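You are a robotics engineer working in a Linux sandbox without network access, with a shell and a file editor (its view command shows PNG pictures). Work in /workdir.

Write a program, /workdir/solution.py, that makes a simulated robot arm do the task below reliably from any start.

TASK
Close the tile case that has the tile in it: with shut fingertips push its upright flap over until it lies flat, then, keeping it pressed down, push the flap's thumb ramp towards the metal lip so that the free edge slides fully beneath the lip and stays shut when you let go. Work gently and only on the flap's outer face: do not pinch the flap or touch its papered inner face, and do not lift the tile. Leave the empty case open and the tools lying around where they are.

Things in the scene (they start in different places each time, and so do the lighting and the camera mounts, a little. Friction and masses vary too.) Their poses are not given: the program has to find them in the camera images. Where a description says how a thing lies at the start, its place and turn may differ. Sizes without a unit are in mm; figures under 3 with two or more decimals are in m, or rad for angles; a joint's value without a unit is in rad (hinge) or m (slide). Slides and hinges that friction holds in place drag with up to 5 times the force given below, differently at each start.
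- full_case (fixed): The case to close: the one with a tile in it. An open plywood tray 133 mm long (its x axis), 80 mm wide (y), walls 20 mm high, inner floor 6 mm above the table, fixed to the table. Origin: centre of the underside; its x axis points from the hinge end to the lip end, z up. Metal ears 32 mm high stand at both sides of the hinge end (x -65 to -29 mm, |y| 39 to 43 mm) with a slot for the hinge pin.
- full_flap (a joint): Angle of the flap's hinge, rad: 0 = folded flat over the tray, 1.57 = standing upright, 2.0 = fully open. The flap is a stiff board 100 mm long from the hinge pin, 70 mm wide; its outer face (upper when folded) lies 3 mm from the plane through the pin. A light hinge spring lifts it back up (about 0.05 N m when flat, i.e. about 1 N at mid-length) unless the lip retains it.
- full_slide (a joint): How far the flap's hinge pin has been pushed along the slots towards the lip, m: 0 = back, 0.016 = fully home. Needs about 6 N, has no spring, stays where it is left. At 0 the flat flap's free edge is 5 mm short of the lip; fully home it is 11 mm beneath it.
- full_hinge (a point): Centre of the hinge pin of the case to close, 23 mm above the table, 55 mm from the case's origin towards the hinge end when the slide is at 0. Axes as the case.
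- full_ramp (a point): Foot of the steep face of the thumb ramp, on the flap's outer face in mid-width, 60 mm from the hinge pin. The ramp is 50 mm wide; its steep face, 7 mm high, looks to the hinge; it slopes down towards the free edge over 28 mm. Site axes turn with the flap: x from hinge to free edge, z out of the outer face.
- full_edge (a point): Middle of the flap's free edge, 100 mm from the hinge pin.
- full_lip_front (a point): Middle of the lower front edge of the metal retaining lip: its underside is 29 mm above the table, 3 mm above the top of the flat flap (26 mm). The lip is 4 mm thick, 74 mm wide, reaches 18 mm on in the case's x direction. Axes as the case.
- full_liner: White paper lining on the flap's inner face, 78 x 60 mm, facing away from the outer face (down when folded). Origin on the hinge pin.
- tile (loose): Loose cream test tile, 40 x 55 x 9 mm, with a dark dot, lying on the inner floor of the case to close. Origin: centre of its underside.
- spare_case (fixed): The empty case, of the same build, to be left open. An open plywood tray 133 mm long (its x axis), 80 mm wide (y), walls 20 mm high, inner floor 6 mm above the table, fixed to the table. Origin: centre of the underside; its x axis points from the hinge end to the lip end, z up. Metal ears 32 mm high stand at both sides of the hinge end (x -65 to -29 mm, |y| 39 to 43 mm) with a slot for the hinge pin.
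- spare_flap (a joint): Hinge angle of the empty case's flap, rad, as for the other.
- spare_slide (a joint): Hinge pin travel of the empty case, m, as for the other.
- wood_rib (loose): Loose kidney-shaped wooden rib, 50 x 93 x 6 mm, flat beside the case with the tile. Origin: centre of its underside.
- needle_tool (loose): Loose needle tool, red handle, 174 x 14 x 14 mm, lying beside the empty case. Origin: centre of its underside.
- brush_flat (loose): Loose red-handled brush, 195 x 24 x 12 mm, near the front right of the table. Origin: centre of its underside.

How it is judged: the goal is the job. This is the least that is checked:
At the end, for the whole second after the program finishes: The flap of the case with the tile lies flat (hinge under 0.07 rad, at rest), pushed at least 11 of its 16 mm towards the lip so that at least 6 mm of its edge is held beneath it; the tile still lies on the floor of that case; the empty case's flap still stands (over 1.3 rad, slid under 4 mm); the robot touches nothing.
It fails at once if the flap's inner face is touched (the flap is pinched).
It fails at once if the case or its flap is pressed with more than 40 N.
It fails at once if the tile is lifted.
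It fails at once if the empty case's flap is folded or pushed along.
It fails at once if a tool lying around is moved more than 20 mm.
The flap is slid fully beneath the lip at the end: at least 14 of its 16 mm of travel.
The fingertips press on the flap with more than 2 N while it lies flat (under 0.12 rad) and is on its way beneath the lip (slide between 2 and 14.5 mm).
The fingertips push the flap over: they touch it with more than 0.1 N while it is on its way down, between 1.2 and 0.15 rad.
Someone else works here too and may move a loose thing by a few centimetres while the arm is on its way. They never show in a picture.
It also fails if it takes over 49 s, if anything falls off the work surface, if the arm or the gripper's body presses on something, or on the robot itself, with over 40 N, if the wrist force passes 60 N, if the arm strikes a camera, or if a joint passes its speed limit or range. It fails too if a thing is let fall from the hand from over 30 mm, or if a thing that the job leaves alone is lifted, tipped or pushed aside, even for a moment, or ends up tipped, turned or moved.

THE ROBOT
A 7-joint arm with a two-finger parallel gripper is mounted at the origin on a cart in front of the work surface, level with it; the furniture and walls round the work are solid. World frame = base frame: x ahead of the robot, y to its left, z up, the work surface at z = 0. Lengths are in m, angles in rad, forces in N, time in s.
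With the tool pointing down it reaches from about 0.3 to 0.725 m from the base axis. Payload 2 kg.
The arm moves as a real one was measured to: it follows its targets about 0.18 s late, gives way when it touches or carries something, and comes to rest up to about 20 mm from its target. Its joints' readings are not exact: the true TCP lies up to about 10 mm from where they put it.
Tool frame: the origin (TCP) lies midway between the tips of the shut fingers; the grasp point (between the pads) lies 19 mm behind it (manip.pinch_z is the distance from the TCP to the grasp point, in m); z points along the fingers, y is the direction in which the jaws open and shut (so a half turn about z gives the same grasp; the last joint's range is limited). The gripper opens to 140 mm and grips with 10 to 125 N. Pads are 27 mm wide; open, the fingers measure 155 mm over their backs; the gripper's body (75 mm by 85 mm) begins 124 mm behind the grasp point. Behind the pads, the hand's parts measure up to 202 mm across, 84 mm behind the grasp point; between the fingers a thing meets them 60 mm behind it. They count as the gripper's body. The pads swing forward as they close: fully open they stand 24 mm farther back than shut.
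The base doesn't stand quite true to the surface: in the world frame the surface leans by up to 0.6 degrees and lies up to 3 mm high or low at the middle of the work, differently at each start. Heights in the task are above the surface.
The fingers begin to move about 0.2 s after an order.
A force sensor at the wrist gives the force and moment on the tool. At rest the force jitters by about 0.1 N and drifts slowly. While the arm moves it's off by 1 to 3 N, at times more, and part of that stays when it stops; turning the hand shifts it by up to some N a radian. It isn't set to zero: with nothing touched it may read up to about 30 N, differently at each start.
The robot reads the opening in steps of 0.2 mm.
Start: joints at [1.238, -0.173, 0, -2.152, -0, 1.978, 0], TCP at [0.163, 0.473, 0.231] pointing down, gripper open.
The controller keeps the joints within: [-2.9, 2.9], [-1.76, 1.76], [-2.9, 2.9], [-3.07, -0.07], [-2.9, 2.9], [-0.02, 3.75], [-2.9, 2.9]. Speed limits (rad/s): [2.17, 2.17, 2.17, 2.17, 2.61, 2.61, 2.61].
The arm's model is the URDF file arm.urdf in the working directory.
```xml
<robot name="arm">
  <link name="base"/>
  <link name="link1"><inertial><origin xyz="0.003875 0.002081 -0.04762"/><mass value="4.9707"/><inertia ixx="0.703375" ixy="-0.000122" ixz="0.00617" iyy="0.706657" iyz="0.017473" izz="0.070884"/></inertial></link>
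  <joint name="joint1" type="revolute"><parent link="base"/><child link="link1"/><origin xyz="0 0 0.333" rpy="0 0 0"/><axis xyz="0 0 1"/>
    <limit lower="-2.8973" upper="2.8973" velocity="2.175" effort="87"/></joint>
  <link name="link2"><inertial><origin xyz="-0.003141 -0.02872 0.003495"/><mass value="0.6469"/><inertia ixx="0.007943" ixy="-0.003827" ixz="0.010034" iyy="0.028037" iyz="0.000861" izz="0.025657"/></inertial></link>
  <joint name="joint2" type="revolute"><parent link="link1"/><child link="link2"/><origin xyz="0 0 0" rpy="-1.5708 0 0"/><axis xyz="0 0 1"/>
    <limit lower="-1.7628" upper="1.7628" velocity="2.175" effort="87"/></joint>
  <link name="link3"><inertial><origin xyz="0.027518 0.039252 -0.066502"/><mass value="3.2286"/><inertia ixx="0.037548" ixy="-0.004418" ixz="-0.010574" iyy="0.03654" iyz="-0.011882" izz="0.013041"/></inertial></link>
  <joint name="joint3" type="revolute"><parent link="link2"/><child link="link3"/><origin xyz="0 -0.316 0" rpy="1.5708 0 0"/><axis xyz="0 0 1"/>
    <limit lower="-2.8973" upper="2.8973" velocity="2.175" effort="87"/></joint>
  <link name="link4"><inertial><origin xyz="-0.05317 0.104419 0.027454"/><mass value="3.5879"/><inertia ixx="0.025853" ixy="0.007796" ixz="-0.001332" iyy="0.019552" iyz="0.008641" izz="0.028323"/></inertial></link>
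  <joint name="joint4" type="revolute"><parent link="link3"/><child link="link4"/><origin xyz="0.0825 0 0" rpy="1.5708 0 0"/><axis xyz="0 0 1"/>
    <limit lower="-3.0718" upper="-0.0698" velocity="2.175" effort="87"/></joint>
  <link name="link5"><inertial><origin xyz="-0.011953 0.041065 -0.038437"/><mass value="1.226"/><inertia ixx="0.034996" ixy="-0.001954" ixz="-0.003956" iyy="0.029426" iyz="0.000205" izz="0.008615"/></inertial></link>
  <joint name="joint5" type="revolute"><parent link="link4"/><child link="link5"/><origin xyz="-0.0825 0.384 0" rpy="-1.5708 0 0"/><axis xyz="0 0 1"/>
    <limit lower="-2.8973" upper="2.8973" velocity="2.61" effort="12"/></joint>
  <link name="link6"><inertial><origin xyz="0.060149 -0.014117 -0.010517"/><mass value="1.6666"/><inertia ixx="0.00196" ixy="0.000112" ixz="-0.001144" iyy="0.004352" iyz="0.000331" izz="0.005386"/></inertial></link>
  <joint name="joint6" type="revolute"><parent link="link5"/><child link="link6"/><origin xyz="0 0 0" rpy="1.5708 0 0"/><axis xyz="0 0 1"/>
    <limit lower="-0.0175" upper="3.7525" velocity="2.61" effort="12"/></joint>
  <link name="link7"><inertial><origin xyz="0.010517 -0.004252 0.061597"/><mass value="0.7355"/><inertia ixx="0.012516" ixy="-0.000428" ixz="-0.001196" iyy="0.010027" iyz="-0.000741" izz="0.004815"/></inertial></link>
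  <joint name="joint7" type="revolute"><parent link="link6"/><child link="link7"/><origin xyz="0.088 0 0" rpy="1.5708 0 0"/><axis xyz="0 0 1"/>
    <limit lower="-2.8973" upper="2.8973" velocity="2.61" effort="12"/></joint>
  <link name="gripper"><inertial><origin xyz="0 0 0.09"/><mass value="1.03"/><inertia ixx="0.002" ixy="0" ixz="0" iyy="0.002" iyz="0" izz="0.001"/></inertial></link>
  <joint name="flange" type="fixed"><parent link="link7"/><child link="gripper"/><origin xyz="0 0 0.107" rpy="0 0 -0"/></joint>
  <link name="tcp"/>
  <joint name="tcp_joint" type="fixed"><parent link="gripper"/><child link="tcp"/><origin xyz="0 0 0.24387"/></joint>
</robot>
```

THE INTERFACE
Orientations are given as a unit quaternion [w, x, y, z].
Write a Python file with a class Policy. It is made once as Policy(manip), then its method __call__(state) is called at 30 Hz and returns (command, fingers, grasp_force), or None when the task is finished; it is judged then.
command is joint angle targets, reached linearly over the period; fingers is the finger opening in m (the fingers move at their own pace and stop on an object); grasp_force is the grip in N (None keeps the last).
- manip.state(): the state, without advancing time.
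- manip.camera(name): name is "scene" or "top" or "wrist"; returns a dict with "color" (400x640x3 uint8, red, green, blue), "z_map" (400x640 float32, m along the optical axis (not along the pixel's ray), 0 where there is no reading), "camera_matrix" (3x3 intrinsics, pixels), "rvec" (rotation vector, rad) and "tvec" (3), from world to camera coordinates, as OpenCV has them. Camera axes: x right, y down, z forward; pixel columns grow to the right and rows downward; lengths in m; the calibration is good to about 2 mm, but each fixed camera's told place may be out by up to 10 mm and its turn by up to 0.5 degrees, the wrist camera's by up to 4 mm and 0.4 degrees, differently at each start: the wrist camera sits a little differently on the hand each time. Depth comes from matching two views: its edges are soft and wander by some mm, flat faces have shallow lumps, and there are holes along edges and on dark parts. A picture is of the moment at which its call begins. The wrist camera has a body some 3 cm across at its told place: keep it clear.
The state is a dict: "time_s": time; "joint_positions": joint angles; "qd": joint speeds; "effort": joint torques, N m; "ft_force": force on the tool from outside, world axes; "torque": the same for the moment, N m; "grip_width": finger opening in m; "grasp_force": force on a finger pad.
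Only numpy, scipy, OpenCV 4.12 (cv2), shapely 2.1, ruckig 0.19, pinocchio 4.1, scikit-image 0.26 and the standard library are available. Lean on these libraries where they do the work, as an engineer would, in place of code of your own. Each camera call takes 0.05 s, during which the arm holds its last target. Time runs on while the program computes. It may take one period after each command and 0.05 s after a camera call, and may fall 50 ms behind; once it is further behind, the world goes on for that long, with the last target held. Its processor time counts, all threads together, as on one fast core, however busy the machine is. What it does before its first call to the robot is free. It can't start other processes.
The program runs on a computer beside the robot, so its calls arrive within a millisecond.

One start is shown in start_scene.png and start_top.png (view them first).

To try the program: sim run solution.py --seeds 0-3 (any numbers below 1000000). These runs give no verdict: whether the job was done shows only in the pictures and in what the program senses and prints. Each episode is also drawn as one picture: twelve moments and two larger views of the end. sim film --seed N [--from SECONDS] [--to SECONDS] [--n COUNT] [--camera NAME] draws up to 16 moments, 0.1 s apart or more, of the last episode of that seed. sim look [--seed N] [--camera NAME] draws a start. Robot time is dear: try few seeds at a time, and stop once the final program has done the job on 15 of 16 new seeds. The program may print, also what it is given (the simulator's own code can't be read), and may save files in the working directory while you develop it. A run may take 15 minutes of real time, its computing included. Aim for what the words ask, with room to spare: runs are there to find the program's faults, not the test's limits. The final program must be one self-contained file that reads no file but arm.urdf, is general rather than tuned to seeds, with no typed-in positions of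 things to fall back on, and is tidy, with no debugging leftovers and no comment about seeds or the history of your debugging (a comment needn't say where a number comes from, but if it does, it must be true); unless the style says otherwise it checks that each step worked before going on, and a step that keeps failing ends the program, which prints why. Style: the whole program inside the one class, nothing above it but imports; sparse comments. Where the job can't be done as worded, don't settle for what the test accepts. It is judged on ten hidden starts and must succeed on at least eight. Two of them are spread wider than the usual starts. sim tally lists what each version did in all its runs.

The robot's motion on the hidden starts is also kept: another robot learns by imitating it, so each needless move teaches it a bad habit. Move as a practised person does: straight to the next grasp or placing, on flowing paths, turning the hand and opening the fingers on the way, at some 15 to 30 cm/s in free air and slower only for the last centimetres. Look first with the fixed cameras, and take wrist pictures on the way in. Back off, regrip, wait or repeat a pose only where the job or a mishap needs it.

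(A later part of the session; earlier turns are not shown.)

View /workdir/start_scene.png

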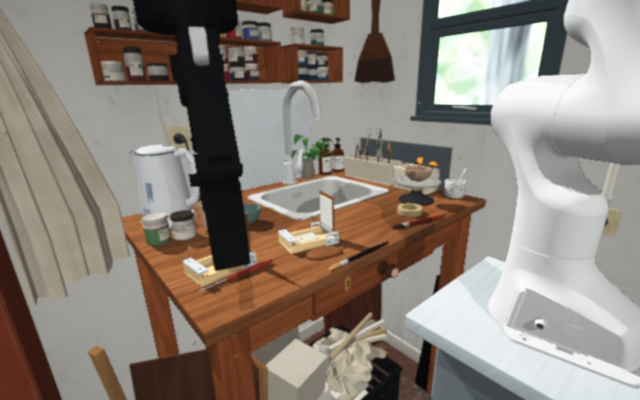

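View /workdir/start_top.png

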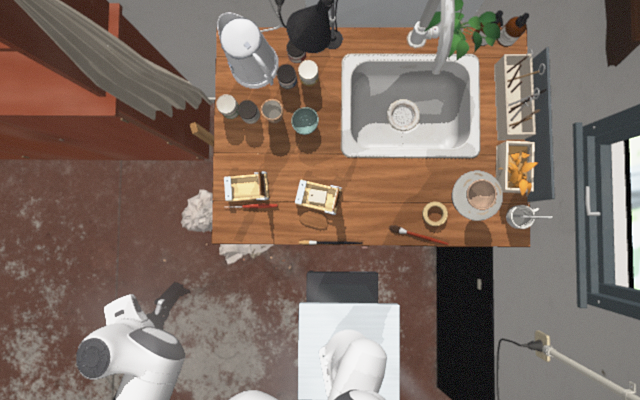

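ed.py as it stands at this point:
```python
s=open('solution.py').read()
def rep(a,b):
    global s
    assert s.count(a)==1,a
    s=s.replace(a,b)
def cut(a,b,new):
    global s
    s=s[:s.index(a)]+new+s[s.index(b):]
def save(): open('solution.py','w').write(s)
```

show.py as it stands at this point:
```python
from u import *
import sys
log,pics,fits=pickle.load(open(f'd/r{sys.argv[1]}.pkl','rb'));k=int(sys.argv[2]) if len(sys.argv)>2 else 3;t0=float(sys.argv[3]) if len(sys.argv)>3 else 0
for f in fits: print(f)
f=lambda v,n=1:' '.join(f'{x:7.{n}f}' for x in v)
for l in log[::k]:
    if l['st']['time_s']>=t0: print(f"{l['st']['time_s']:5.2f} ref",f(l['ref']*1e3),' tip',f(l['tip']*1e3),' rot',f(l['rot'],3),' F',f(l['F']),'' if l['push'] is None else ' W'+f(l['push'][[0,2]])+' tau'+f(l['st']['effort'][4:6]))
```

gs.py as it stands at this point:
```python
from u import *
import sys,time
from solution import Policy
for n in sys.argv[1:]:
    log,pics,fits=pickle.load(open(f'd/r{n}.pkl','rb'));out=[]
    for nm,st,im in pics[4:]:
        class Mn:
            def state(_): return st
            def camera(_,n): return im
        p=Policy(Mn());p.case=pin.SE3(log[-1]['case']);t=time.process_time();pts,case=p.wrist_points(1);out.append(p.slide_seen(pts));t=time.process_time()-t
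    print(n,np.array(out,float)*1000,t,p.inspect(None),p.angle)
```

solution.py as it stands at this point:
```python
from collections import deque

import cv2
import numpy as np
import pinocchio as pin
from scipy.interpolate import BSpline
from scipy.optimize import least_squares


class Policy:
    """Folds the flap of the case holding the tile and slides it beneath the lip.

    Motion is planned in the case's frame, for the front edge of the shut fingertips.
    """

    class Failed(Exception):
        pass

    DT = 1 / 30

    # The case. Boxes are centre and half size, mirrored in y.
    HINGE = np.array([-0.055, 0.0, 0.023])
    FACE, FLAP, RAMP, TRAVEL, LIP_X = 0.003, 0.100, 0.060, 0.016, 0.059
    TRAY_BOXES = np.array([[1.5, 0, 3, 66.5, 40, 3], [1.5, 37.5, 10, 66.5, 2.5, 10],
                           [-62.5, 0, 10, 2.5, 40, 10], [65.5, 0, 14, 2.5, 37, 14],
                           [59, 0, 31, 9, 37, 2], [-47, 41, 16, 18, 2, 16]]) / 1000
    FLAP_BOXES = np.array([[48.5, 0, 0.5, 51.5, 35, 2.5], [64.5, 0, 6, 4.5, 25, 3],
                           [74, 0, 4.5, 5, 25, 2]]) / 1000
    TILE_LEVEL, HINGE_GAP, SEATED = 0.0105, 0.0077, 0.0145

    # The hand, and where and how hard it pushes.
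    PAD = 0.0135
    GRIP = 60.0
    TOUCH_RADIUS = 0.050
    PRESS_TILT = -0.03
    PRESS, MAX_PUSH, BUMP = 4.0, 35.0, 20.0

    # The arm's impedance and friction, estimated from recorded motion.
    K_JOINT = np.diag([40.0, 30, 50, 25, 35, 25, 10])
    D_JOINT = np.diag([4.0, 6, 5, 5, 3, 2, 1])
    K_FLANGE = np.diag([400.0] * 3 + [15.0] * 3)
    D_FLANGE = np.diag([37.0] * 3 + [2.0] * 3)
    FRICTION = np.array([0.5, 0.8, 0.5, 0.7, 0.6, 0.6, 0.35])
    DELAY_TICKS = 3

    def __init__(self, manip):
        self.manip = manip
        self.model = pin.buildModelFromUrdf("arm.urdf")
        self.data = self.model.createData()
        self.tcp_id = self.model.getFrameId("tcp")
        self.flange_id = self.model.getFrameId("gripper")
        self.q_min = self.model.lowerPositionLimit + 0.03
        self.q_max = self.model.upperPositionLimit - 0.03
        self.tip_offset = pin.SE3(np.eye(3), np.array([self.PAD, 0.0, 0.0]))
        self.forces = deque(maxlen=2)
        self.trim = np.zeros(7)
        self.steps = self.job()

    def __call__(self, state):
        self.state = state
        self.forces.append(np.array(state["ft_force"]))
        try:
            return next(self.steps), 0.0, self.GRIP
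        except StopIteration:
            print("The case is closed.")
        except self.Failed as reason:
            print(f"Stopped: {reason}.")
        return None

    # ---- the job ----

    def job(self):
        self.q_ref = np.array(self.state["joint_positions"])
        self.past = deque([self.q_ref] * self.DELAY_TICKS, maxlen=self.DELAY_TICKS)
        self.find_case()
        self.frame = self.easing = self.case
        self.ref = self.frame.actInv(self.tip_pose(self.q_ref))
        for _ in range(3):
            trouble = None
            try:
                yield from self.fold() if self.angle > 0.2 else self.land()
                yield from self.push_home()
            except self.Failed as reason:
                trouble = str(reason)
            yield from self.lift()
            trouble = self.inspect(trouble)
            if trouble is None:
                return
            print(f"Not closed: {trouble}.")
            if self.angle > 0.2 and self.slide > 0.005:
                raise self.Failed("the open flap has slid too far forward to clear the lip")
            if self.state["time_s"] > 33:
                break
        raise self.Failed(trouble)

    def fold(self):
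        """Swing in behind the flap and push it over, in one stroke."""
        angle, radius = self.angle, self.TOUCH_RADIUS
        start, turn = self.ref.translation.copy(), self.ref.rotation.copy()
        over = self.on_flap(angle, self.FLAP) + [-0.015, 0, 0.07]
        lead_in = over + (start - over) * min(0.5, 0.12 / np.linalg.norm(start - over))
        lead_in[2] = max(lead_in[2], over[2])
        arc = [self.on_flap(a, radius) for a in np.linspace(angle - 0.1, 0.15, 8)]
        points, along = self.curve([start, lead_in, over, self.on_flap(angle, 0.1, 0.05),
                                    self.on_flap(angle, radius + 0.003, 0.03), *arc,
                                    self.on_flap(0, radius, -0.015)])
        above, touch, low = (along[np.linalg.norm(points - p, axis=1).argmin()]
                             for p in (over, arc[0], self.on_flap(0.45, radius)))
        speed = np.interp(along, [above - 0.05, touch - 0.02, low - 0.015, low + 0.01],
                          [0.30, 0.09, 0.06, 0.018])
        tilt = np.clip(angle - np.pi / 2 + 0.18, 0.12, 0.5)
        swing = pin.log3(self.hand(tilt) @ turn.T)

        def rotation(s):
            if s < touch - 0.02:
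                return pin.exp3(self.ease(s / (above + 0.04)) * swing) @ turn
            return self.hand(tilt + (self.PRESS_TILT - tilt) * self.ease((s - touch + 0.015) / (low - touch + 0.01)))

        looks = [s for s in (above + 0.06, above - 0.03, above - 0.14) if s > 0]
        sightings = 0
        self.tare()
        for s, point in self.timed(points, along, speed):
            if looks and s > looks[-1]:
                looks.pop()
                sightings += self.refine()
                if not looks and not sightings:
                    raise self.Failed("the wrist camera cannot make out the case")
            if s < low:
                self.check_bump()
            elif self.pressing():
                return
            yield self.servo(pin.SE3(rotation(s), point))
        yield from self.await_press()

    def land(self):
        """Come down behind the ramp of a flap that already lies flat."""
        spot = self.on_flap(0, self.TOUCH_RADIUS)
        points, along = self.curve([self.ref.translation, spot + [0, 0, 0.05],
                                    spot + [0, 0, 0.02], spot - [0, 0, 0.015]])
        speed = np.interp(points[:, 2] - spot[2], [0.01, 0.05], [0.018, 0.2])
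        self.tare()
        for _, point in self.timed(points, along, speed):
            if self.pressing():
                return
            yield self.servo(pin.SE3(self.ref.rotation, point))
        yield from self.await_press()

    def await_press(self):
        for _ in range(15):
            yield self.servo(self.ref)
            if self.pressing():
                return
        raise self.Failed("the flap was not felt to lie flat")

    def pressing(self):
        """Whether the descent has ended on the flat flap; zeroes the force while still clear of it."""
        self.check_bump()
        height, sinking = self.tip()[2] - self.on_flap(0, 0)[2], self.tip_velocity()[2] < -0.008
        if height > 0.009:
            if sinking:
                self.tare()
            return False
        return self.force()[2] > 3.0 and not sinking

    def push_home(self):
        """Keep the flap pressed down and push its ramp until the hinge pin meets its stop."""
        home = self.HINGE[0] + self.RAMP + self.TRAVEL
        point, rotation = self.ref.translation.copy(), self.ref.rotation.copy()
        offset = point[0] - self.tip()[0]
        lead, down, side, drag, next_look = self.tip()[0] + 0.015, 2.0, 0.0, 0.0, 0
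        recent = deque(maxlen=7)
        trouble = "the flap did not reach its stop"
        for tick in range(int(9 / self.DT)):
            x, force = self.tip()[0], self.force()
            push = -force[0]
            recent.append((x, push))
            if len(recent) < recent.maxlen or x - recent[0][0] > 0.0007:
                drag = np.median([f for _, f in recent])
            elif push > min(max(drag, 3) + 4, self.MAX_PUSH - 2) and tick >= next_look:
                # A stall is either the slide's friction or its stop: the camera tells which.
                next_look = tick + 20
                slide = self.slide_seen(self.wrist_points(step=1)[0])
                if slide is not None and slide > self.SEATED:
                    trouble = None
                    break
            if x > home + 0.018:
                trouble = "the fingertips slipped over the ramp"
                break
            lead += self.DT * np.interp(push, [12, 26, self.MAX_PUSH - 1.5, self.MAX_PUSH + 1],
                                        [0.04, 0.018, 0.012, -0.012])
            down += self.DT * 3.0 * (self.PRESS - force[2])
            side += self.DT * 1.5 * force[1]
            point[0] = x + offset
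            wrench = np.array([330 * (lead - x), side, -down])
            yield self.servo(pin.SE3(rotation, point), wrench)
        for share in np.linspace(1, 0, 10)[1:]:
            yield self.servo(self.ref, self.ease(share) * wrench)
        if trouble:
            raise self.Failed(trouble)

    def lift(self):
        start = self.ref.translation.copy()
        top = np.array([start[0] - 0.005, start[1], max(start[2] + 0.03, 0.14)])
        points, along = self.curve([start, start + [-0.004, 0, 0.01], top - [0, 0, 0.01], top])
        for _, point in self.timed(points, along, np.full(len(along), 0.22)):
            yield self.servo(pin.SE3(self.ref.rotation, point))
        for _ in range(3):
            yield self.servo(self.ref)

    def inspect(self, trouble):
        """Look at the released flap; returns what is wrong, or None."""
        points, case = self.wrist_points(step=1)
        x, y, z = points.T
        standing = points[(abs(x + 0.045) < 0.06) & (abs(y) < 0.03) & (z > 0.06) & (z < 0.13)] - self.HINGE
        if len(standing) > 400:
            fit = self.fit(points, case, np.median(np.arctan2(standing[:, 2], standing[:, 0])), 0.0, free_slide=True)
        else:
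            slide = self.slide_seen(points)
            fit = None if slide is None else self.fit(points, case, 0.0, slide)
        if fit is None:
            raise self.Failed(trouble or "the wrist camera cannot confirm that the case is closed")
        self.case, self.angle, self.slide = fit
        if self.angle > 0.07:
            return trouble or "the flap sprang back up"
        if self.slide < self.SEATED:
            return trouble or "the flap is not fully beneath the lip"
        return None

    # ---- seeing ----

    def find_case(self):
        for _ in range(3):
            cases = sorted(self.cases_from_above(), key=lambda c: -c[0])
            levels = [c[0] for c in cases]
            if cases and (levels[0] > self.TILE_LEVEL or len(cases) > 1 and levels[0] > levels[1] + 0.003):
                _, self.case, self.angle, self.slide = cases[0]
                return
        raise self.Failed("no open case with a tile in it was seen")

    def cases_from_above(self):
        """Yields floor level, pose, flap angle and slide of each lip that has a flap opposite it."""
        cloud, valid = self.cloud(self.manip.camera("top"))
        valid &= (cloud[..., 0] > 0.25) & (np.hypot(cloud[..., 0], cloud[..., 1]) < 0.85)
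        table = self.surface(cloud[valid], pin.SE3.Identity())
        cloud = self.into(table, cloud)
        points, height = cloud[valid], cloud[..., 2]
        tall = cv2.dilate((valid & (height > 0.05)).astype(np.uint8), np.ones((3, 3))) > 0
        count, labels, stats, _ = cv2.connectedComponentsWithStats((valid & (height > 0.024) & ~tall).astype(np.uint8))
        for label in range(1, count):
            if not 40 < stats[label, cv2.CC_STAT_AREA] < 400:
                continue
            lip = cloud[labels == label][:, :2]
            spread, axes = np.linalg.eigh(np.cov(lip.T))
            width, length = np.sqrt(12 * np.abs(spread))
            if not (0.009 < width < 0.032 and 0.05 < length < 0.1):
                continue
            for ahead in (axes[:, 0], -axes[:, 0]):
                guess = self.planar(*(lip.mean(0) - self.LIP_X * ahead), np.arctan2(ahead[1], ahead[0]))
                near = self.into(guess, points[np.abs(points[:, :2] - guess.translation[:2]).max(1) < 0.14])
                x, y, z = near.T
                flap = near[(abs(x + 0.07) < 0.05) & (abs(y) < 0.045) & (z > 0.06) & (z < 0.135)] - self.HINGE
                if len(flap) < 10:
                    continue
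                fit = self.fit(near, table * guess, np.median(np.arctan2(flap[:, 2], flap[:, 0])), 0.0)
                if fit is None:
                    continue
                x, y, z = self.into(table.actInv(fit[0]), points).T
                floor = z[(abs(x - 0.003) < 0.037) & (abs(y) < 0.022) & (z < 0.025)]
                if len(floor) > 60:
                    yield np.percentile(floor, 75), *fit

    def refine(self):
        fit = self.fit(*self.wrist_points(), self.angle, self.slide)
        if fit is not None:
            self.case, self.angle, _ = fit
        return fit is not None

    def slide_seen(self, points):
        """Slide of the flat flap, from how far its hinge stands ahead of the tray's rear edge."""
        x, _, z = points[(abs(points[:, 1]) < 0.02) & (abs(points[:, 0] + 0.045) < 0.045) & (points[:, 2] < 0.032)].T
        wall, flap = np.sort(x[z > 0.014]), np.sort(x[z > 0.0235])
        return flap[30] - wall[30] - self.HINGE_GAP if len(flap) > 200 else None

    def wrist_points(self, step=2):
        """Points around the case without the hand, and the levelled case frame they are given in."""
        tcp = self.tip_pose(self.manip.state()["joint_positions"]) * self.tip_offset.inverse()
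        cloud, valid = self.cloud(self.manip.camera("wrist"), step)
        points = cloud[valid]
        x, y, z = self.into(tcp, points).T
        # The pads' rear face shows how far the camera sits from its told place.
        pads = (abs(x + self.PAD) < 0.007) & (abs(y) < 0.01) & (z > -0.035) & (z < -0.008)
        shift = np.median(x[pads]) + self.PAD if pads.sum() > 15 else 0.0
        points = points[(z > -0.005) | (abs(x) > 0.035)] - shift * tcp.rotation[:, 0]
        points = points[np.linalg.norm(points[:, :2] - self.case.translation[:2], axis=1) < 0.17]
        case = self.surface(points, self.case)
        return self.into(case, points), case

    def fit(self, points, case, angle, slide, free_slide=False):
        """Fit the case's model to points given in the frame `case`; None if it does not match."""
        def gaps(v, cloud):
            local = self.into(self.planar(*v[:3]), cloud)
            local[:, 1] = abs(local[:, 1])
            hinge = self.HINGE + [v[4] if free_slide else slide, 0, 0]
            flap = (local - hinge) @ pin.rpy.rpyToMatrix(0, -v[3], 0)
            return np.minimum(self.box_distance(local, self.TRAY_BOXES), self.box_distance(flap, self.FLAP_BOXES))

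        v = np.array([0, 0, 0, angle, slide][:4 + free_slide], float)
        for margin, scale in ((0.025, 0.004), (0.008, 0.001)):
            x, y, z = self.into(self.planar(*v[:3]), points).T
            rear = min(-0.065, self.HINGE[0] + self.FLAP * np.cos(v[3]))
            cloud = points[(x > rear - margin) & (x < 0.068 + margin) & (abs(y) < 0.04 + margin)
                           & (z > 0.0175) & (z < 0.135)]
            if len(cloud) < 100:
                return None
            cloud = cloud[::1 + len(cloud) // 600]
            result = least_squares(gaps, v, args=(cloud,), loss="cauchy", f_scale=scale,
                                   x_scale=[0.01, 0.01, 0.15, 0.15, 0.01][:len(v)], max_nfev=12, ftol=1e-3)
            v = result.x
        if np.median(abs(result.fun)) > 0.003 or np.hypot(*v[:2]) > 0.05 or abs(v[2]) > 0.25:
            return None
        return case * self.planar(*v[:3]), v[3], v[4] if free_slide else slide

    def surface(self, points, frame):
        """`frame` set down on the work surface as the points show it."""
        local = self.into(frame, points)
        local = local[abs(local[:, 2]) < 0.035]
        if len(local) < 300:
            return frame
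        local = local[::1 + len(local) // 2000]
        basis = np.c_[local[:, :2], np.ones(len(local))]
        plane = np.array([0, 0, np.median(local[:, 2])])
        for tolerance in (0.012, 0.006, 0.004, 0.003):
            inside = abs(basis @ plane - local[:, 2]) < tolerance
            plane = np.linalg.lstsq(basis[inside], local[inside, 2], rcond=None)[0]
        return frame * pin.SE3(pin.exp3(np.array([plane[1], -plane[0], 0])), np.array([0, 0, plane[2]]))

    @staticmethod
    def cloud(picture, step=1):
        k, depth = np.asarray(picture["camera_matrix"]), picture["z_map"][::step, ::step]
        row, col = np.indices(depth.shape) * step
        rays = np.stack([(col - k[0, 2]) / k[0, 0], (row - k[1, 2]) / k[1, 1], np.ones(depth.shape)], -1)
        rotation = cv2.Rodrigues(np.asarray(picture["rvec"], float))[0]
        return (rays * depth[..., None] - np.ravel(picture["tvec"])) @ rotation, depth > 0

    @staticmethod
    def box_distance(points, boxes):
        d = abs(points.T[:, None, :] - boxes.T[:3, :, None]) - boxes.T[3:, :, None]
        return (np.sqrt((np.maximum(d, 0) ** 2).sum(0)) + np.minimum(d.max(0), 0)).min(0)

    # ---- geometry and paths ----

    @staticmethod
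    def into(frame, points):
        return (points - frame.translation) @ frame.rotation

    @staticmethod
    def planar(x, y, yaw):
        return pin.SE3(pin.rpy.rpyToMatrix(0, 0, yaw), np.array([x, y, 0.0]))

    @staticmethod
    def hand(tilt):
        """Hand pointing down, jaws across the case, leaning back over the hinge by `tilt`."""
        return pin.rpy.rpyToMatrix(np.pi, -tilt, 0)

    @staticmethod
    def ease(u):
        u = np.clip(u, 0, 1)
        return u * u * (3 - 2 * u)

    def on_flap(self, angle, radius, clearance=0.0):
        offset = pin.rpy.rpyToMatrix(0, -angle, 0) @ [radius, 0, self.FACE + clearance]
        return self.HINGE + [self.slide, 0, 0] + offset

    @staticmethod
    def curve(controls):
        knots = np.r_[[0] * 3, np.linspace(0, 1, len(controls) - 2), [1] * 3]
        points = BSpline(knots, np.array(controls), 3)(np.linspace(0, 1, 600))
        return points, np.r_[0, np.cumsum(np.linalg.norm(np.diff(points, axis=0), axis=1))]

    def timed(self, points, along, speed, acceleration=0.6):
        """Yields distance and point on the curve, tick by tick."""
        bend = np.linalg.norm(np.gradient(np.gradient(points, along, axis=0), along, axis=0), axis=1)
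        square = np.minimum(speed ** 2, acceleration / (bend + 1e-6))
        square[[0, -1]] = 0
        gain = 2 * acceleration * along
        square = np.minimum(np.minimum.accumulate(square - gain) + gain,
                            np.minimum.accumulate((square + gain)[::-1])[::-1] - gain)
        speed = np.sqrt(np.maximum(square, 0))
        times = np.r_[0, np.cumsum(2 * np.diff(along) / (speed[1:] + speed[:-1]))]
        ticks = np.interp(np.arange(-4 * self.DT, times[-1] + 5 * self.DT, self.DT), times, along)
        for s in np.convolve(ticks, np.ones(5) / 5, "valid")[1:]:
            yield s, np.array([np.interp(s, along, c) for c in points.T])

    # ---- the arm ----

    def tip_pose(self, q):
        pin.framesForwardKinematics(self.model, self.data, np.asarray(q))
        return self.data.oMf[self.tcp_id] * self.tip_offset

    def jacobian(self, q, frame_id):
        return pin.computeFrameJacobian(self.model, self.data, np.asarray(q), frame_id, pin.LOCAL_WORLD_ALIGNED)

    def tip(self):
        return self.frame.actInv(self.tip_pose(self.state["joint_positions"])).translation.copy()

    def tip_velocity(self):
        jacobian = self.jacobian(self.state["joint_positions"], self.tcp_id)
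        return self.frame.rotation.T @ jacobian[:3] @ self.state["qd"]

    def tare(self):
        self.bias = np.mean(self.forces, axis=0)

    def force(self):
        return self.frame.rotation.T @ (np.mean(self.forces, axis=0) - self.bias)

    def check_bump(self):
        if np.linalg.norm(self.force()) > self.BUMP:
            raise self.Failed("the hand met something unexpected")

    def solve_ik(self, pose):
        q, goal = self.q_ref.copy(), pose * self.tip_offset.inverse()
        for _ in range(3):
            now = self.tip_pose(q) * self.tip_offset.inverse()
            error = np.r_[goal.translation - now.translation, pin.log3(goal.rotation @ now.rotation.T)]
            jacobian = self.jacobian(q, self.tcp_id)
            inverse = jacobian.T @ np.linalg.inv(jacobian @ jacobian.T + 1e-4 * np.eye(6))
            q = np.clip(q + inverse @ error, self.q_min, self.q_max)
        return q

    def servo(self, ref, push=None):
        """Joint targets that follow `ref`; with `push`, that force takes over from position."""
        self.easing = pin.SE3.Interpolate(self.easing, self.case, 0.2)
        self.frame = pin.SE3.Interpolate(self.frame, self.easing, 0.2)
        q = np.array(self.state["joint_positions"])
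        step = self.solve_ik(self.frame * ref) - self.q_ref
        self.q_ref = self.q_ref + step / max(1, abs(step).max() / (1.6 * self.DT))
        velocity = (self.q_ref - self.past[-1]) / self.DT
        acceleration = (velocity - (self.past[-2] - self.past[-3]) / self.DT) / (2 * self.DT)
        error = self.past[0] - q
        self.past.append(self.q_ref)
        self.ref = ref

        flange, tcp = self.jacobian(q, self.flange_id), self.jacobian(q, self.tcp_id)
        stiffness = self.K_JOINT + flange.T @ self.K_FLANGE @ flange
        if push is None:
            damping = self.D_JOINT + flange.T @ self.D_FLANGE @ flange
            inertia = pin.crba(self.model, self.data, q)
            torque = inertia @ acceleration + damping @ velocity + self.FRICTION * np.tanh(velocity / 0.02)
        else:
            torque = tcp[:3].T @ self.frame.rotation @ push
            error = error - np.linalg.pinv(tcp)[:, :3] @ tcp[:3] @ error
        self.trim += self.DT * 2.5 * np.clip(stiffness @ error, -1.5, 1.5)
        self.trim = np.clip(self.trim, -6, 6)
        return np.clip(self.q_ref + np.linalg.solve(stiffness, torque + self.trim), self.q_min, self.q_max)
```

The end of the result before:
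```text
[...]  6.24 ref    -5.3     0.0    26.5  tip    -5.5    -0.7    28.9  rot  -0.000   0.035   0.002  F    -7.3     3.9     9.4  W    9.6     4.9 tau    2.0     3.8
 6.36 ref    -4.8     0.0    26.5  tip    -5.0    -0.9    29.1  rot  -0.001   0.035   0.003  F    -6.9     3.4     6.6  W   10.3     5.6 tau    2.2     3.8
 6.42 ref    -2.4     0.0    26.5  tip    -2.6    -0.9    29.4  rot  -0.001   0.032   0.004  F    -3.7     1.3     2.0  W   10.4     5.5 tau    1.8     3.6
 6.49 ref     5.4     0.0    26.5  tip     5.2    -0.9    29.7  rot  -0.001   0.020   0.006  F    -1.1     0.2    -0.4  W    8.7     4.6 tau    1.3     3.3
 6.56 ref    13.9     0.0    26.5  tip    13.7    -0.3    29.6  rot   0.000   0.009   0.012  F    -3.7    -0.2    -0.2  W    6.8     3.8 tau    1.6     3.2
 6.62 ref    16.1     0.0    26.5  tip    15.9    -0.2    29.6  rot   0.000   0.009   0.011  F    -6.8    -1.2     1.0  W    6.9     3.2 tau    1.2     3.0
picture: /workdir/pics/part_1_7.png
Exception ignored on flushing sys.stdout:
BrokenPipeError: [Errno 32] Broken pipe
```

```bash
cd /workdir; python3 - <<'E'
from ed import *
rep('''        arc = [self.on_flap(a, radius) for a in np.linspace(angle - 0.1, 0.15, 8)]
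''','''        # Over the last of the arc the fingertips glide out along the flap, up to the ramp.
        arc = [self.on_flap(a, np.interp(a, [0, 0.45], [self.RAMP, radius])) for a in np.linspace(angle - 0.1, 0.03, 9)]
''')
rep("self.on_flap(0, radius, -0.015)])","self.on_flap(0, self.RAMP + 0.002, -0.015)])")
rep('''[above - 0.05, touch - 0.02, low - 0.015, low + 0.01],
                          [0.30, 0.09, 0.06, 0.018])''','''[above - 0.05, touch - 0.02, low - 0.015, low + 0.012, low + 0.025],
                          [0.30, 0.09, 0.06, 0.025, 0.016])''')
rep('''            down += self.DT * 3.0 * (self.PRESS - force[2])
''','''            shortfall = np.interp(push, [15, 28], [self.PRESS, 3.0]) - force[2]
            down += self.DT * (4.0 if shortfall > 0 else 1.5) * shortfall
''')
rep("self.tip()[0] + 0.015, 2.0,","self.tip()[0] + 0.015, 1.0,")
rep("4.0, 35.0, 20.0","5.0, 36.0, 20.0")
rep('''            yield self.servo(self.ref, self.ease(share) * wrench)
''','''            yield self.servo(self.ref, wrench + (1 - self.ease(share)) * force)
        self.trim += self.joint_torque(wrench + force)
''')
rep("torque = tcp[:3].T @ self.frame.rotation @ push","torque = self.joint_torque(push)")
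rep('''    def tare(self):''','''    def joint_torque(self, push):
        return self.jacobian(self.state["joint_positions"], self.tcp_id)[:3].T @ self.frame.rotation @ push

    def tare(self):''')
cut("        top = np.array([start","        for _, point in self.timed(points, along, np.full",'''        top = np.array([*start[:2], max(start[2] + 0.03, 0.14)])
        points, along = self.curve(np.linspace(start, top, 4))
''')
rep("        if self.slide < self.SEATED:","        if self.slide < self.SEATED - (0 if trouble else 0.001):")
save()
E
cat solution.py tail.py > dev.py; sim run dev.py --seeds 8-11
```

View /workdir/pics/part_1_7.png

```text
seed 8: ran (10.32 s, 0.57 s of it while the program computed)
  peaks (forces smoothed over 0.04 s; joint_speed as a share of its limit): {'wrist_N': 20.96, 'joint_speed': 0.49}
  printed:
    The case is closed.
    log 2011 t 8.9 case [0.4882 0.2523 0.0045] angle 0.032 slide 15.9
    tip start [ 4.1431  0.4228 26.9452] xmax 34.6 Fmax 19.6 Fz 0.9..8.1 dur 2.0 land 5.1 ymax 1.6 pics 7 nofit 2
seed 9: ran (10.68 s, 0.22 s of it while the program computed)
  peaks (forces smoothed over 0.04 s; joint_speed as a share of its limit): {'wrist_N': 20.75, 'joint_speed': 0.77}
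  printed:
    The case is closed.
    log 48582 t 9.3 case [0.5295 0.0564 0.0061] angle 0.032 slide 16.7
    tip start [ 3.2512 -0.8817 28.6323] xmax 34.2 Fmax 18.5 Fz 3.7..9.8 dur 2.2 land 7.4 ymax 2.2 pics 6 nofit 0
seed 10: ran (10.05 s, 0.27 s of it while the program computed)
  peaks (forces smoothed over 0.04 s; joint_speed as a share of its limit): {'wrist_N': 22.62, 'joint_speed': 0.51}
  printed:
    The case is closed.
    log 31565 t 8.6 case [0.5041 0.2377 0.0042] angle 0.031 slide 15.4
    tip start [ 3.7046  1.3151 27.2179] xmax 29.6 Fmax 20.7 Fz -1.5..8.1 dur 2.1 land 6.0 ymax 3.0 pics 7 nofit 0
seed 11: ran (9.99 s, 0.28 s of it while the program computed)
  peaks (forces smoothed over 0.04 s; joint_speed as a share of its limit): {'wrist_N': 23.68, 'joint_speed': 0.3}
  printed:
    The case is closed.
    log 73059 t 8.6 case [ 0.5613  0.2224 -0.0011] angle 0.035 slide 15.3
    tip start [ 3.1638  1.352  27.0652] xmax 24.3 Fmax 22.2 Fz -0.4..10.1 dur 2.0 land 4.3 ymax 2.1 pics 7 nofit 1
seed 8 drawn, picture: /workdir/pics/film_20_8.png
seed 9 drawn, picture: /workdir/pics/film_20_9.png
seed 10 drawn, picture: /workdir/pics/film_20_10.png
seed 11 drawn, picture: /workdir/pics/film_20_11.png
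4 run
```

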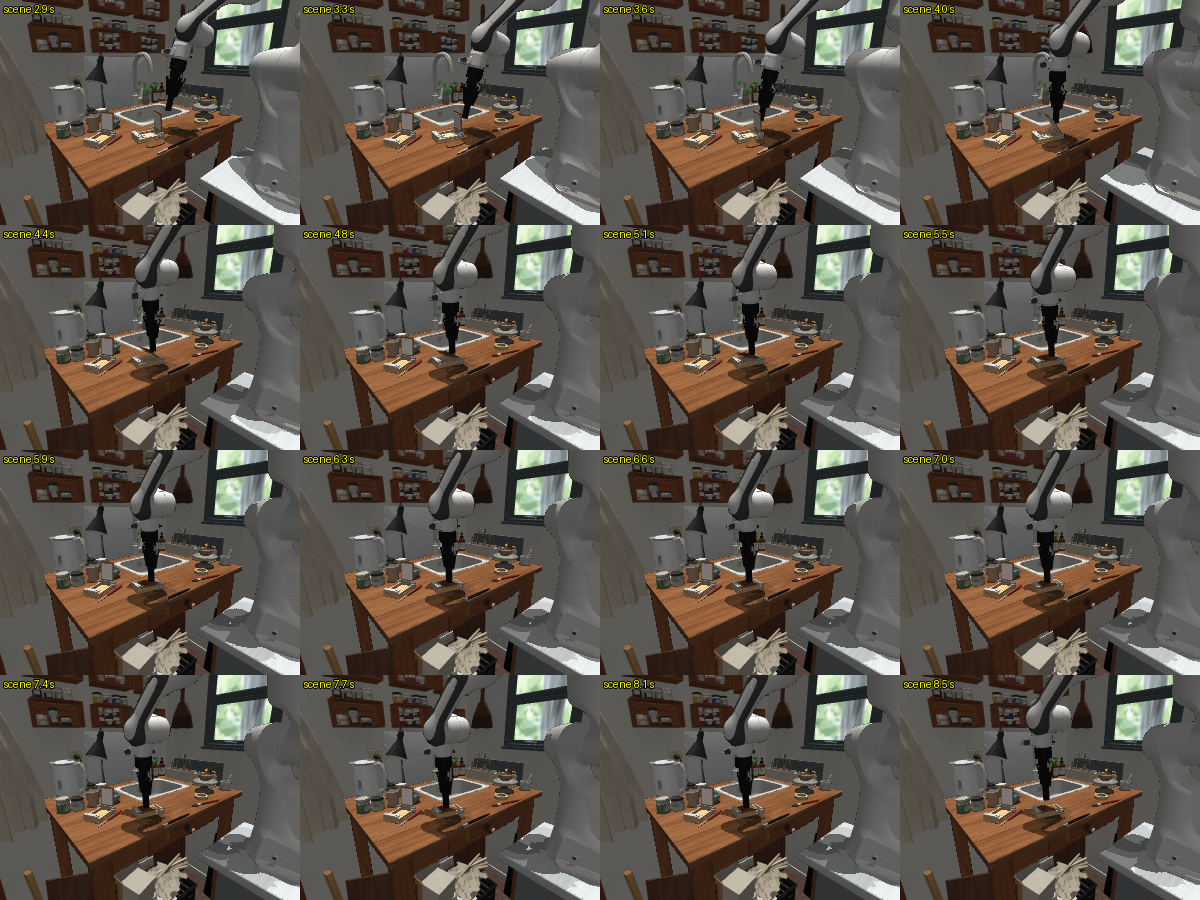

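```bash
cd /workdir; python3 show.py 31565 2 4.6; python3 show.py 73059 2 4.6 | head -48; python3 show.py 2011 2 40; OMP_NUM_THREADS=1 python3 gs.py 110230 21223 48610 26173 2011 48582 31565 73059
```

```text
(0.0, array([ 0.4959,  0.246 ,  0.0022,  0.0131, -0.0072,  1.244 ,  1.7913,  0.    ]), 0.05532494000000021)
(0.0, array([ 0.4825, -0.0253, -0.0007,  0.0022, -0.0148,  2.1627,  1.5716,  0.    ]), 0.051655444999999744)
(1.5333, array([ 0.5052,  0.2415,  0.0092, -0.0201, -0.0072,  1.2971,  1.7741,  0.    ]), 0.10799203400000001)
(1.95, array([ 0.5043,  0.2327,  0.006 , -0.0202, -0.0003,  1.2921,  1.7708,  0.    ]), 0.05570534800000004)
(2.4333, array([ 0.5021,  0.2311,  0.0028, -0.019 ,  0.0047,  1.2864,  1.7734,  0.    ]), 0.07589450799999975)
(8.6167, array([ 0.5041,  0.2377,  0.0042, -0.0215,  0.0019,  1.2987,  0.0314,  0.0154]), 0.07984040699999984)
 4.65 ref    -2.3     0.0    37.5  tip    -9.7    -0.9    39.5  rot   0.005   0.035  -0.005  F     0.0     0.0     0.0 
 4.72 ref    -1.4     0.0    36.2  tip    -8.6    -0.7    38.1  rot   0.005   0.034  -0.005  F     0.0     0.0     0.0 
 4.78 ref    -0.5     0.0    35.0  tip    -7.0    -0.3    36.7  rot   0.004   0.033  -0.005  F     0.0     0.0     0.0 
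 4.85 ref     0.2     0.0    33.7  tip    -5.0     0.1    35.4  rot   0.004   0.032  -0.004  F     0.0     0.0     0.0 
 4.92 ref     0.9     0.0    32.5  tip    -2.9     0.5    34.1  rot   0.003   0.031  -0.003  F     0.4     0.5    -0.1 
 4.98 ref     1.4     0.0    31.4  tip    -1.0     0.9    32.9  rot   0.002   0.031  -0.002  F     0.6     0.5    -0.3 
 5.05 ref     2.0     0.0    30.2  tip     0.7     1.2    31.6  rot   0.001   0.030  -0.001  F     0.2     0.5    -0.1 
 5.12 ref     2.4     0.0    29.1  tip     2.0     1.3    30.4  rot   0.000   0.030  -0.001  F     0.3     0.6    -0.2 
 5.18 ref     2.8     0.0    28.1  tip     2.9     1.4    29.2  rot   0.000   0.030  -0.000  F     0.2     0.9    -0.1 
 5.25 ref     3.2     0.0    27.1  tip     3.5     1.5    28.1  rot   0.000   0.030   0.000  F     0.3     0.7    -0.1 
 5.32 ref     3.4     0.0    26.6  tip     3.7     1.3    27.2  rot   0.000   0.030   0.001  F    -0.8     1.4     3.0  W    5.4    -1.3 tau    1.7     3.3
 5.38 ref     3.4     0.0    26.6  tip     3.7     1.0    27.2  rot   0.000   0.030   0.001  F    -1.9     3.5     6.0  W    6.3    -1.2 tau    1.6     3.3
 5.45 ref     3.9     0.0    26.6  tip     4.3     1.1    27.3  rot   0.000   0.029   0.002  F    -3.9     2.7     4.8  W    7.0    -1.2 tau    2.0     3.4
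 5.52 ref     6.7     0.0    26.6  tip     7.0     1.4    28.0  rot   0.000   0.025   0.002  F    -0.8     0.3     0.2  W    6.9    -2.1 tau    1.5     3.2
 5.58 ref    12.3     0.0    26.6  tip    12.6     2.6    29.0  rot   0.000   0.017   0.003  F    -3.0     0.6    -0.4  W    6.0    -3.6 tau    1.8     3.2
 5.65 ref    12.4     0.0    26.6  tip    12.7     2.7    28.4  rot  -0.000   0.019   0.005  F    -3.7    -1.1    -1.5  W    6.8    -5.3 tau    2.0     3.0
 5.72 ref    12.6     0.0    26.6  tip    12.9     3.0    27.7  rot  -0.001   0.021   0.007  F    -4.1    -1.8    -0.3  W    7.6    -6.8 tau    2.0     2.9
 5.78 ref    12.7     0.0    26.6  tip    13.1     2.6    27.2  rot  -0.002   0.023   0.008  F    -6.0    -0.6     4.1  W    8.5    -7.4 tau    2.2     2.8
 5.85 ref    12.8     0.0    26.6  tip    13.2     2.6    26.8  rot  -0.003   0.024   0.009  F    -8.0     0.9     7.6  W    9.3    -7.2 tau    2.3     2.9
 5.97 ref    12.9     0.0    26.6  tip    13.3     2.5    26.9  rot  -0.003   0.024   0.009  F    -9.1     1.2     8.0  W   10.2    -6.9 tau    2.4     2.9
 6.03 ref    13.0     0.0    26.6  tip    13.3     2.5    26.9  rot  -0.003   0.024   0.009  F    -9.6     1.1     7.9  W   11.0    -6.6 tau    2.5     2.9
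 6.10 ref    13.1     0.0    26.6  tip    13.4     2.5    26.9  rot  -0.003   0.024   0.009  F   -10.5     1.3     7.6  W   11.9    -6.3 tau    2.8     3.1
 6.17 ref    13.6     0.0    26.6  tip    13.9     2.6    27.1  rot  -0.003   0.023   0.010  F   -10.8     0.9     6.6  W   12.6    -6.1 tau    2.9     3.1
 6.23 ref    14.6     0.0    26.6  tip    14.9     2.8    27.3  rot  -0.003   0.023   0.011  F   -10.7     0.2     4.9  W   13.1    -6.1 tau    3.1     3.1
 6.30 ref    15.7     0.0    26.6  tip    16.1     2.8    27.4  rot  -0.004   0.022   0.012  F   -10.7    -0.6     3.4  W   13.6    -6.4 tau    3.2     3.1
 6.37 ref    17.1     0.0    26.6  tip    17.5     2.8    27.4  rot  -0.005   0.022   0.011  F   -10.6    -0.5     3.3  W   14.0    -6.9 tau    3.3     3.0
 6.43 ref    19.0     0.0    26.6  tip    19.3     2.8    27.4  rot  -0.007   0.022   0.011  F   -10.6    -0.3     3.8  W   14.3    -7.3 tau    3.3     2.9
 6.50 ref    21.4     0.0    26.6  tip    21.7     2.8    27.5  rot  -0.008   0.022   0.010  F   -10.7    -0.4     4.1  W   14.4    -7.5 tau    3.3     2.8
 6.57 ref    24.0     0.0    26.6  tip    24.4     2.8    27.5  rot  -0.009   0.021   0.008  F   -10.6    -0.4     4.0  W   14.4    -7.8 tau    3.4     2.8
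 6.63 ref    26.7     0.0    26.6  tip    27.0     2.8    27.5  rot  -0.010   0.020   0.007  F   -10.5    -0.7     4.2  W   14.4    -8.0 tau    3.4     2.7
 6.70 ref    29.1     0.0    26.6  tip    29.4     2.9    27.4  rot  -0.009   0.021   0.006  F   -13.1    -0.9     4.9  W   14.5    -8.2 tau    3.7     3.0
 6.77 ref    28.9     0.0    26.6  tip    29.3     2.7    27.0  rot  -0.006   0.027   0.004  F   -13.2     0.1     7.6  W   15.4    -7.9 tau    3.9     3.2
 6.83 ref    28.9     0.0    26.6  tip    29.3     2.6    27.1  rot  -0.003   0.032   0.003  F   -14.3     0.2     7.3  W   16.2    -7.7 tau    4.0     3.4
 6.90 ref    29.0     0.0    26.6  tip    29.3     2.5    27.0  rot   0.000   0.036   0.003  F   -15.1     0.8     7.5  W   16.9    -7.5 tau    4.2     3.5
 6.97 ref    29.0     0.0    26.6  tip    29.4     2.5    27.0  rot   0.002   0.039   0.002  F   -16.1     0.8     7.8  W   17.7    -7.2 tau    4.4     3.7
 7.03 ref    29.1     0.0    26.6  tip    29.4     2.5    27.0  rot   0.003   0.040   0.002  F   -16.8     0.9     7.5  W   18.4    -6.9 tau    4.6     4.0
 7.10 ref    29.1     0.0    26.6  tip    29.5     2.5    27.0  rot   0.004   0.040   0.002  F   -17.7     1.1     7.4  W   19.0    -6.6 tau    4.8     4.0
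 7.22 ref    29.1     0.0    26.6  tip    29.6     2.5    27.0  rot   0.004   0.039   0.001  F   -18.8     1.1     7.4  W   16.8    -5.7 tau    5.0     4.3
 7.28 ref    29.1     0.0    26.6  tip    29.5     2.4    27.0  rot   0.004   0.039   0.000  F   -19.2     1.3     7.6  W   11.5    -3.5 tau    4.9     4.2
 7.35 ref    29.1     0.0    26.6  tip    29.3     2.4    27.0  rot   0.005   0.040  -0.000  F   -16.9     1.4     7.9  W    5.6    -1.1 tau    4.2     3.8
 7.42 ref    29.1     0.0    26.6  tip    28.9     2.3    26.9  rot   0.005   0.040  -0.001  F   -11.9     1.6     8.0  W    1.5     0.5 tau    3.2     3.1
 7.48 ref    29.1     0.0    26.6  tip    28.5     2.3    27.0  rot   0.006   0.040  -0.002  F    -7.1     1.8     7.6 
 7.55 ref    29.1     0.0    27.5  tip    28.3     2.2    27.1  rot   0.007   0.040  -0.002  F    -3.9     1.9     6.6 
 7.62 ref    29.1     0.0    30.2  tip    28.3     2.3    27.3  rot   0.007   0.040  -0.003  F    -3.2     1.7     5.0 
 7.68 ref    29.1     0.0    35.6  tip    28.2     2.5    27.9  rot   0.009   0.039  -0.006  F    -2.4     0.2     1.0 
 7.75 ref    29.1     0.0    43.6  tip    28.0     2.3    29.4  rot   0.011   0.037  -0.011  F    -2.2    -0.3    -1.8 
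 7.82 ref    29.1     0.0    54.2  tip    27.9     2.4    33.2  rot   0.012   0.036  -0.014  F    -0.7     0.2    -4.4 
 7.88 ref    29.1     0.0    67.2  tip    28.7     2.2    40.4  rot   0.012   0.036  -0.015  F    -0.2     0.7    -4.0 
 7.95 ref    29.1     0.0    81.6  tip    32.2     1.4    52.7  rot   0.007   0.032  -0.014  F     0.5     0.4    -2.8 
 8.02 ref    29.1     0.0    96.0  tip    35.8     0.9    69.1  rot   0.003   0.029  -0.012  F     1.0     0.3    -2.5 
 8.08 ref    29.1     0.0   109.5  tip    38.4     0.7    87.3  rot  -0.001   0.026  -0.010  F     2.1     0.5    -1.3 
 8.15 ref    29.1     0.0   120.7  tip    39.7     1.0   105.0  rot  -0.003   0.024  -0.008  F     3.4     1.2    -0.4 
 8.22 ref    29.1     0.0   129.4  tip    39.6     1.6   120.3  rot  -0.002   0.022  -0.006  F     2.2     1.8     0.6 
 8.28 ref    29.1     0.0   135.3  tip    38.4     2.1   132.0  rot  -0.000   0.020  -0.005  F     2.0     1.2     0.8 
 8.35 ref    29.1     0.0   138.6  tip    36.4     2.7   139.7  rot   0.003   0.017  -0.004  F     1.9     0.8     0.7 
 8.42 ref    29.1     0.0   139.8  tip    34.2     3.0   144.1  rot   0.006   0.016  -0.002  F     1.6     1.0    -0.3 
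 8.48 ref    29.1     0.0   140.0  tip    32.5     2.8   146.1  rot   0.009   0.015  -0.002  F     1.3     0.5    -0.6 
 8.55 ref    29.1     0.0   140.0  tip    31.6     2.3   146.5  rot   0.009   0.015  -0.003  F     1.1     0.2    -0.9 
(0.0, array([ 0.5429,  0.2222, -0.0105, -0.0011,  0.0039,  1.2242,  1.5716,  0.    ]), 0.06790873399999997)
(0.0, array([ 0.4556,  0.0565, -0.0098, -0.0004,  0.0041,  1.4233,  1.667 ,  0.    ]), 0.06794873800000012)
(0.0, None, 0.07189267199999971)
(1.725, array([ 0.5629,  0.2249,  0.0023, -0.0231, -0.006 ,  1.1942,  1.5627,  0.    ]), 0.07959654699999996)
(2.175, array([ 0.5626,  0.2221,  0.0001, -0.0239, -0.0001,  1.1974,  1.5641,  0.    ]), 0.06351668900000007)
(2.6583, array([ 0.5603,  0.2211, -0.0018, -0.0233,  0.004 ,  1.1936,  1.572 ,  0.    ]), 0.05188379100000029)
(8.6417, array([ 0.5613,  0.2224, -0.0011, -0.0253,  0.0022,  1.1895,  0.0353,  0.0153]), 0.08187828700000033)
 4.61 ref    -3.4     0.0    39.2  tip    -7.8    -0.4    41.8  rot   0.001   0.036  -0.006  F     0.0     0.0     0.0 
 4.67 ref    -2.4     0.0    37.9  tip    -7.1    -0.3    40.1  rot   0.001   0.036  -0.007  F     0.0     0.0     0.0 
 4.74 ref    -1.4     0.0    36.6  tip    -6.5    -0.3    38.4  rot   0.001   0.037  -0.007  F     0.0     0.0     0.0 
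 4.81 ref    -0.6     0.0    35.3  tip    -5.6    -0.1    36.8  rot   0.002   0.037  -0.008  F     0.0     0.0     0.0 
 4.88 ref     0.2     0.0    34.1  tip    -4.5     0.2    35.4  rot   0.002   0.036  -0.007  F     0.0     0.0     0.0 
 4.94 ref     0.9     0.0    32.9  tip    -3.2     0.6    34.1  rot   0.002   0.035  -0.007  F    -0.0     0.2    -0.2 
 5.01 ref     1.5     0.0    31.8  tip    -1.7     0.9    32.9  rot   0.002   0.034  -0.005  F    -0.5     0.3     0.0 
 5.08 ref     2.0     0.0    30.6  tip    -0.4     1.2    31.8  rot   0.002   0.033  -0.004  F    -0.3     0.6     0.3 
 5.14 ref     2.4     0.0    29.5  tip     0.8     1.4    30.7  rot   0.002   0.032  -0.002  F    -0.0     0.8     0.3 
 5.21 ref     2.9     0.0    28.4  tip     1.7     1.5    29.7  rot   0.002   0.031  -0.001  F     0.1     0.6     0.1 
 5.28 ref     3.2     0.0    27.4  tip     2.4     1.6    28.7  rot   0.001   0.030  -0.000  F     0.0     0.3     0.1 
 5.34 ref     3.6     0.0    26.4  tip     2.9     1.6    27.8  rot   0.001   0.030   0.001  F     0.1     0.8     0.2 
 5.41 ref     3.9     0.0    25.4  tip     3.1     1.5    27.0  rot   0.001   0.030   0.001  F    -0.8     1.3     2.7 
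 5.47 ref     3.9     0.0    25.4  tip     3.2     1.3    27.1  rot   0.001   0.030   0.002  F    -1.8     2.4     4.1  W    5.8    -1.2 tau    1.5     3.3
 5.54 ref     4.1     0.0    25.4  tip     3.4     1.4    27.1  rot   0.002   0.029   0.002  F    -3.1     2.3     4.2  W    6.6    -1.5 tau    1.8     3.8
 5.61 ref     6.2     0.0    25.4  tip     5.5     1.6    27.6  rot   0.001   0.026   0.002  F    -2.1     0.6     1.0  W    6.8    -2.2 tau    1.5     3.4
 5.67 ref     7.8     0.0    25.4  tip     7.1     2.0    27.5  rot   0.001   0.024   0.003  F    -6.0    -0.8    -0.4  W    7.2    -3.7 tau    2.1     3.7
 5.74 ref     8.0     0.0    25.4  tip     7.3     2.0    27.2  rot   0.000   0.024   0.004  F    -6.1    -0.5     2.1  W    8.0    -4.6 tau    2.1     3.5
 5.81 ref     8.0     0.0    25.4  tip     7.3     1.9    27.1  rot   0.000   0.025   0.004  F    -6.8    -0.7     3.2  W    8.9    -5.1 tau    2.2     3.6
 5.88 ref     8.1     0.0    25.4  tip     7.4     1.9    27.0  rot  -0.000   0.025   0.004  F    -7.5    -0.7     3.8  W    9.7    -5.5 tau    2.3     3.7
 5.94 ref     8.2     0.0    25.4  tip     7.5     1.9    27.0  rot  -0.000   0.025   0.004  F    -8.6    -0.5     4.7  W   10.6    -5.7 tau    2.4     3.8
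 6.01 ref     8.2     0.0    25.4  tip     7.5     1.8    26.9  rot  -0.000   0.025   0.004  F    -9.5    -0.2     5.3  W   11.4    -5.6 tau    2.5     3.9
 6.12 ref     8.4     0.0    25.4  tip     7.7     1.8    26.9  rot  -0.000   0.025   0.005  F   -10.7    -0.0     5.4  W   12.3    -5.6 tau    2.6     4.1
 6.19 ref     8.6     0.0    25.4  tip     7.9     1.8    27.0  rot  -0.000   0.025   0.005  F   -11.0    -0.0     5.2  W   13.1    -5.6 tau    2.7     4.2
 6.26 ref     9.2     0.0    25.4  tip     8.5     1.9    27.1  rot  -0.001   0.024   0.006  F   -11.1    -0.2     4.5  W   13.8    -5.7 tau    2.8     4.3
 6.33 ref    10.2     0.0    25.4  tip     9.5     1.9    27.1  rot  -0.001   0.024   0.007  F   -11.3    -0.3     3.8  W   14.3    -5.9 tau    3.0     4.4
 6.39 ref    11.6     0.0    25.4  tip    10.9     1.9    27.2  rot  -0.002   0.024   0.009  F   -11.3    -0.3     3.5  W   14.7    -6.3 tau    3.2     4.4
 6.46 ref    13.4     0.0    25.4  tip    12.7     1.9    27.2  rot  -0.003   0.023   0.012  F   -11.2    -0.2     3.3  W   15.0    -6.7 tau    3.2     4.3
 6.53 ref    15.6     0.0    25.4  tip    14.9     1.9    27.2  rot  -0.005   0.022   0.014  F   -11.1     0.3     3.6  W   15.2    -7.2 tau    3.3     4.2
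 6.59 ref    18.1     0.0    25.4  tip    17.4     1.9    27.1  rot  -0.006   0.021   0.015  F   -10.9     0.1     4.4  W   15.2    -7.4 tau    3.2     4.1
 6.66 ref    21.0     0.0    25.4  tip    20.3     1.8    27.1  rot  -0.007   0.019   0.015  F   -10.8     0.8     4.6  W   15.1    -7.5 tau    3.2     3.9
 6.72 ref    24.2     0.0    25.4  tip    23.5     1.8    27.1  rot  -0.008   0.017   0.014  F   -11.0     0.5     5.0  W   15.0    -7.5 tau    3.2     3.6
 6.79 ref    24.7     0.0    25.4  tip    24.0     1.7    26.5  rot  -0.007   0.020   0.012  F   -15.8     0.7     9.2  W   15.6    -7.2 tau    3.3     4.0
 6.86 ref    24.7     0.0    25.4  tip    24.0     1.9    26.8  rot  -0.004   0.023   0.009  F   -16.7     0.2     8.6  W   16.3    -6.8 tau    3.5     4.0
 6.92 ref    24.7     0.0    25.4  tip    24.0     1.8    26.8  rot  -0.001   0.026   0.007  F   -17.0     0.1     7.9  W   17.0    -6.5 tau    3.6     4.4
 6.99 ref    24.8     0.0    25.4  tip    24.1     1.7    26.6  rot   0.000   0.029   0.005  F   -18.3     0.2     8.7  W   17.7    -6.1 tau    3.8     4.6
 7.06 ref    24.9     0.0    25.4  tip    24.2     1.7    26.7  rot   0.002   0.031   0.003  F   -19.0     0.6     8.3  W   18.3    -5.6 tau    4.0     4.8
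 7.12 ref    24.9     0.0    25.4  tip    24.2     1.7    26.8  rot   0.002   0.032   0.002  F   -19.7     0.7     8.1  W   18.9    -5.3 tau    4.1     5.0
 7.24 ref    24.9     0.0    25.4  tip    24.3     1.7    26.8  rot   0.003   0.033   0.001  F   -20.6     0.8     7.7  W   16.3    -4.3 tau    4.2     5.1
 7.31 ref    24.9     0.0    25.4  tip    24.3     1.7    26.8  rot   0.003   0.033   0.000  F   -20.7     0.7     7.4  W   10.5    -1.9 tau    4.1     5.1
 7.38 ref    24.9     0.0    25.4  tip    23.9     1.6    26.9  rot   0.003   0.033  -0.000  F   -17.7     0.8     6.8  W    4.0     0.7 tau    3.4     4.4
(0.0, array([ 0.5223, -0.027 ,  0.0021,  0.0055,  0.0025,  1.2961,  1.6228,  0.    ]), 0.08609691699999988)
(0.0, array([ 0.4783,  0.2499,  0.0021,  0.006 , -0.0004,  1.7835,  1.6189,  0.    ]), 0.06765510899999994)
(0.0, None, 0.0834793949999999)
(0.0, None, 0.07164058199999968)
(1.8417, array([ 0.4898,  0.2521,  0.0067, -0.0171,  0.0063,  1.7997,  1.5455,  0.    ]), 0.05187686999999963)
(2.2917, array([ 0.4899,  0.2436,  0.0035, -0.0127,  0.014 ,  1.8053,  1.5519,  0.    ]), 0.05989714099999999)
(2.7417, array([ 0.4871,  0.241 ,  0.0007, -0.0077,  0.0194,  1.7947,  1.546 ,  0.    ]), 0.059826840999999575)
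(8.8917, array([ 0.4882,  0.2523,  0.0045, -0.0167,  0.0098,  1.7981,  0.0322,  0.0159]), 0.09151165099999936)
110230 [ 0.6982 15.3167 16.1103] 0.10321323800000015 None 0.034173991218111995
21223 [-0.1713 15.3407 14.9584] 0.09919588399999979 None 0.03110267169748434
48610 [ 0.3307 15.468  15.1817] 0.1010331609999997 None 0.032244703088558695
26173 [-0.0141 15.4439 15.4953] 0.10928030200000016 None 0.03235115821581143
2011 [ 0.3205 15.5674 15.8526] 0.09676436599999949 None 0.032164422580611814
48582 [15.5985 16.695 ] 0.10250395799999978 None 0.03248805852834977
31565 [-0.1285 15.7597 15.359 ] 0.10313446899999956 None 0.031381169496788326
73059 [ 0.3775 15.7859 15.2665] 0.1340164399999999 None 0.03530285384992163
Exception ignored on flushing sys.stdout:
BrokenPipeError: [Errno 32] Broken pipe
```

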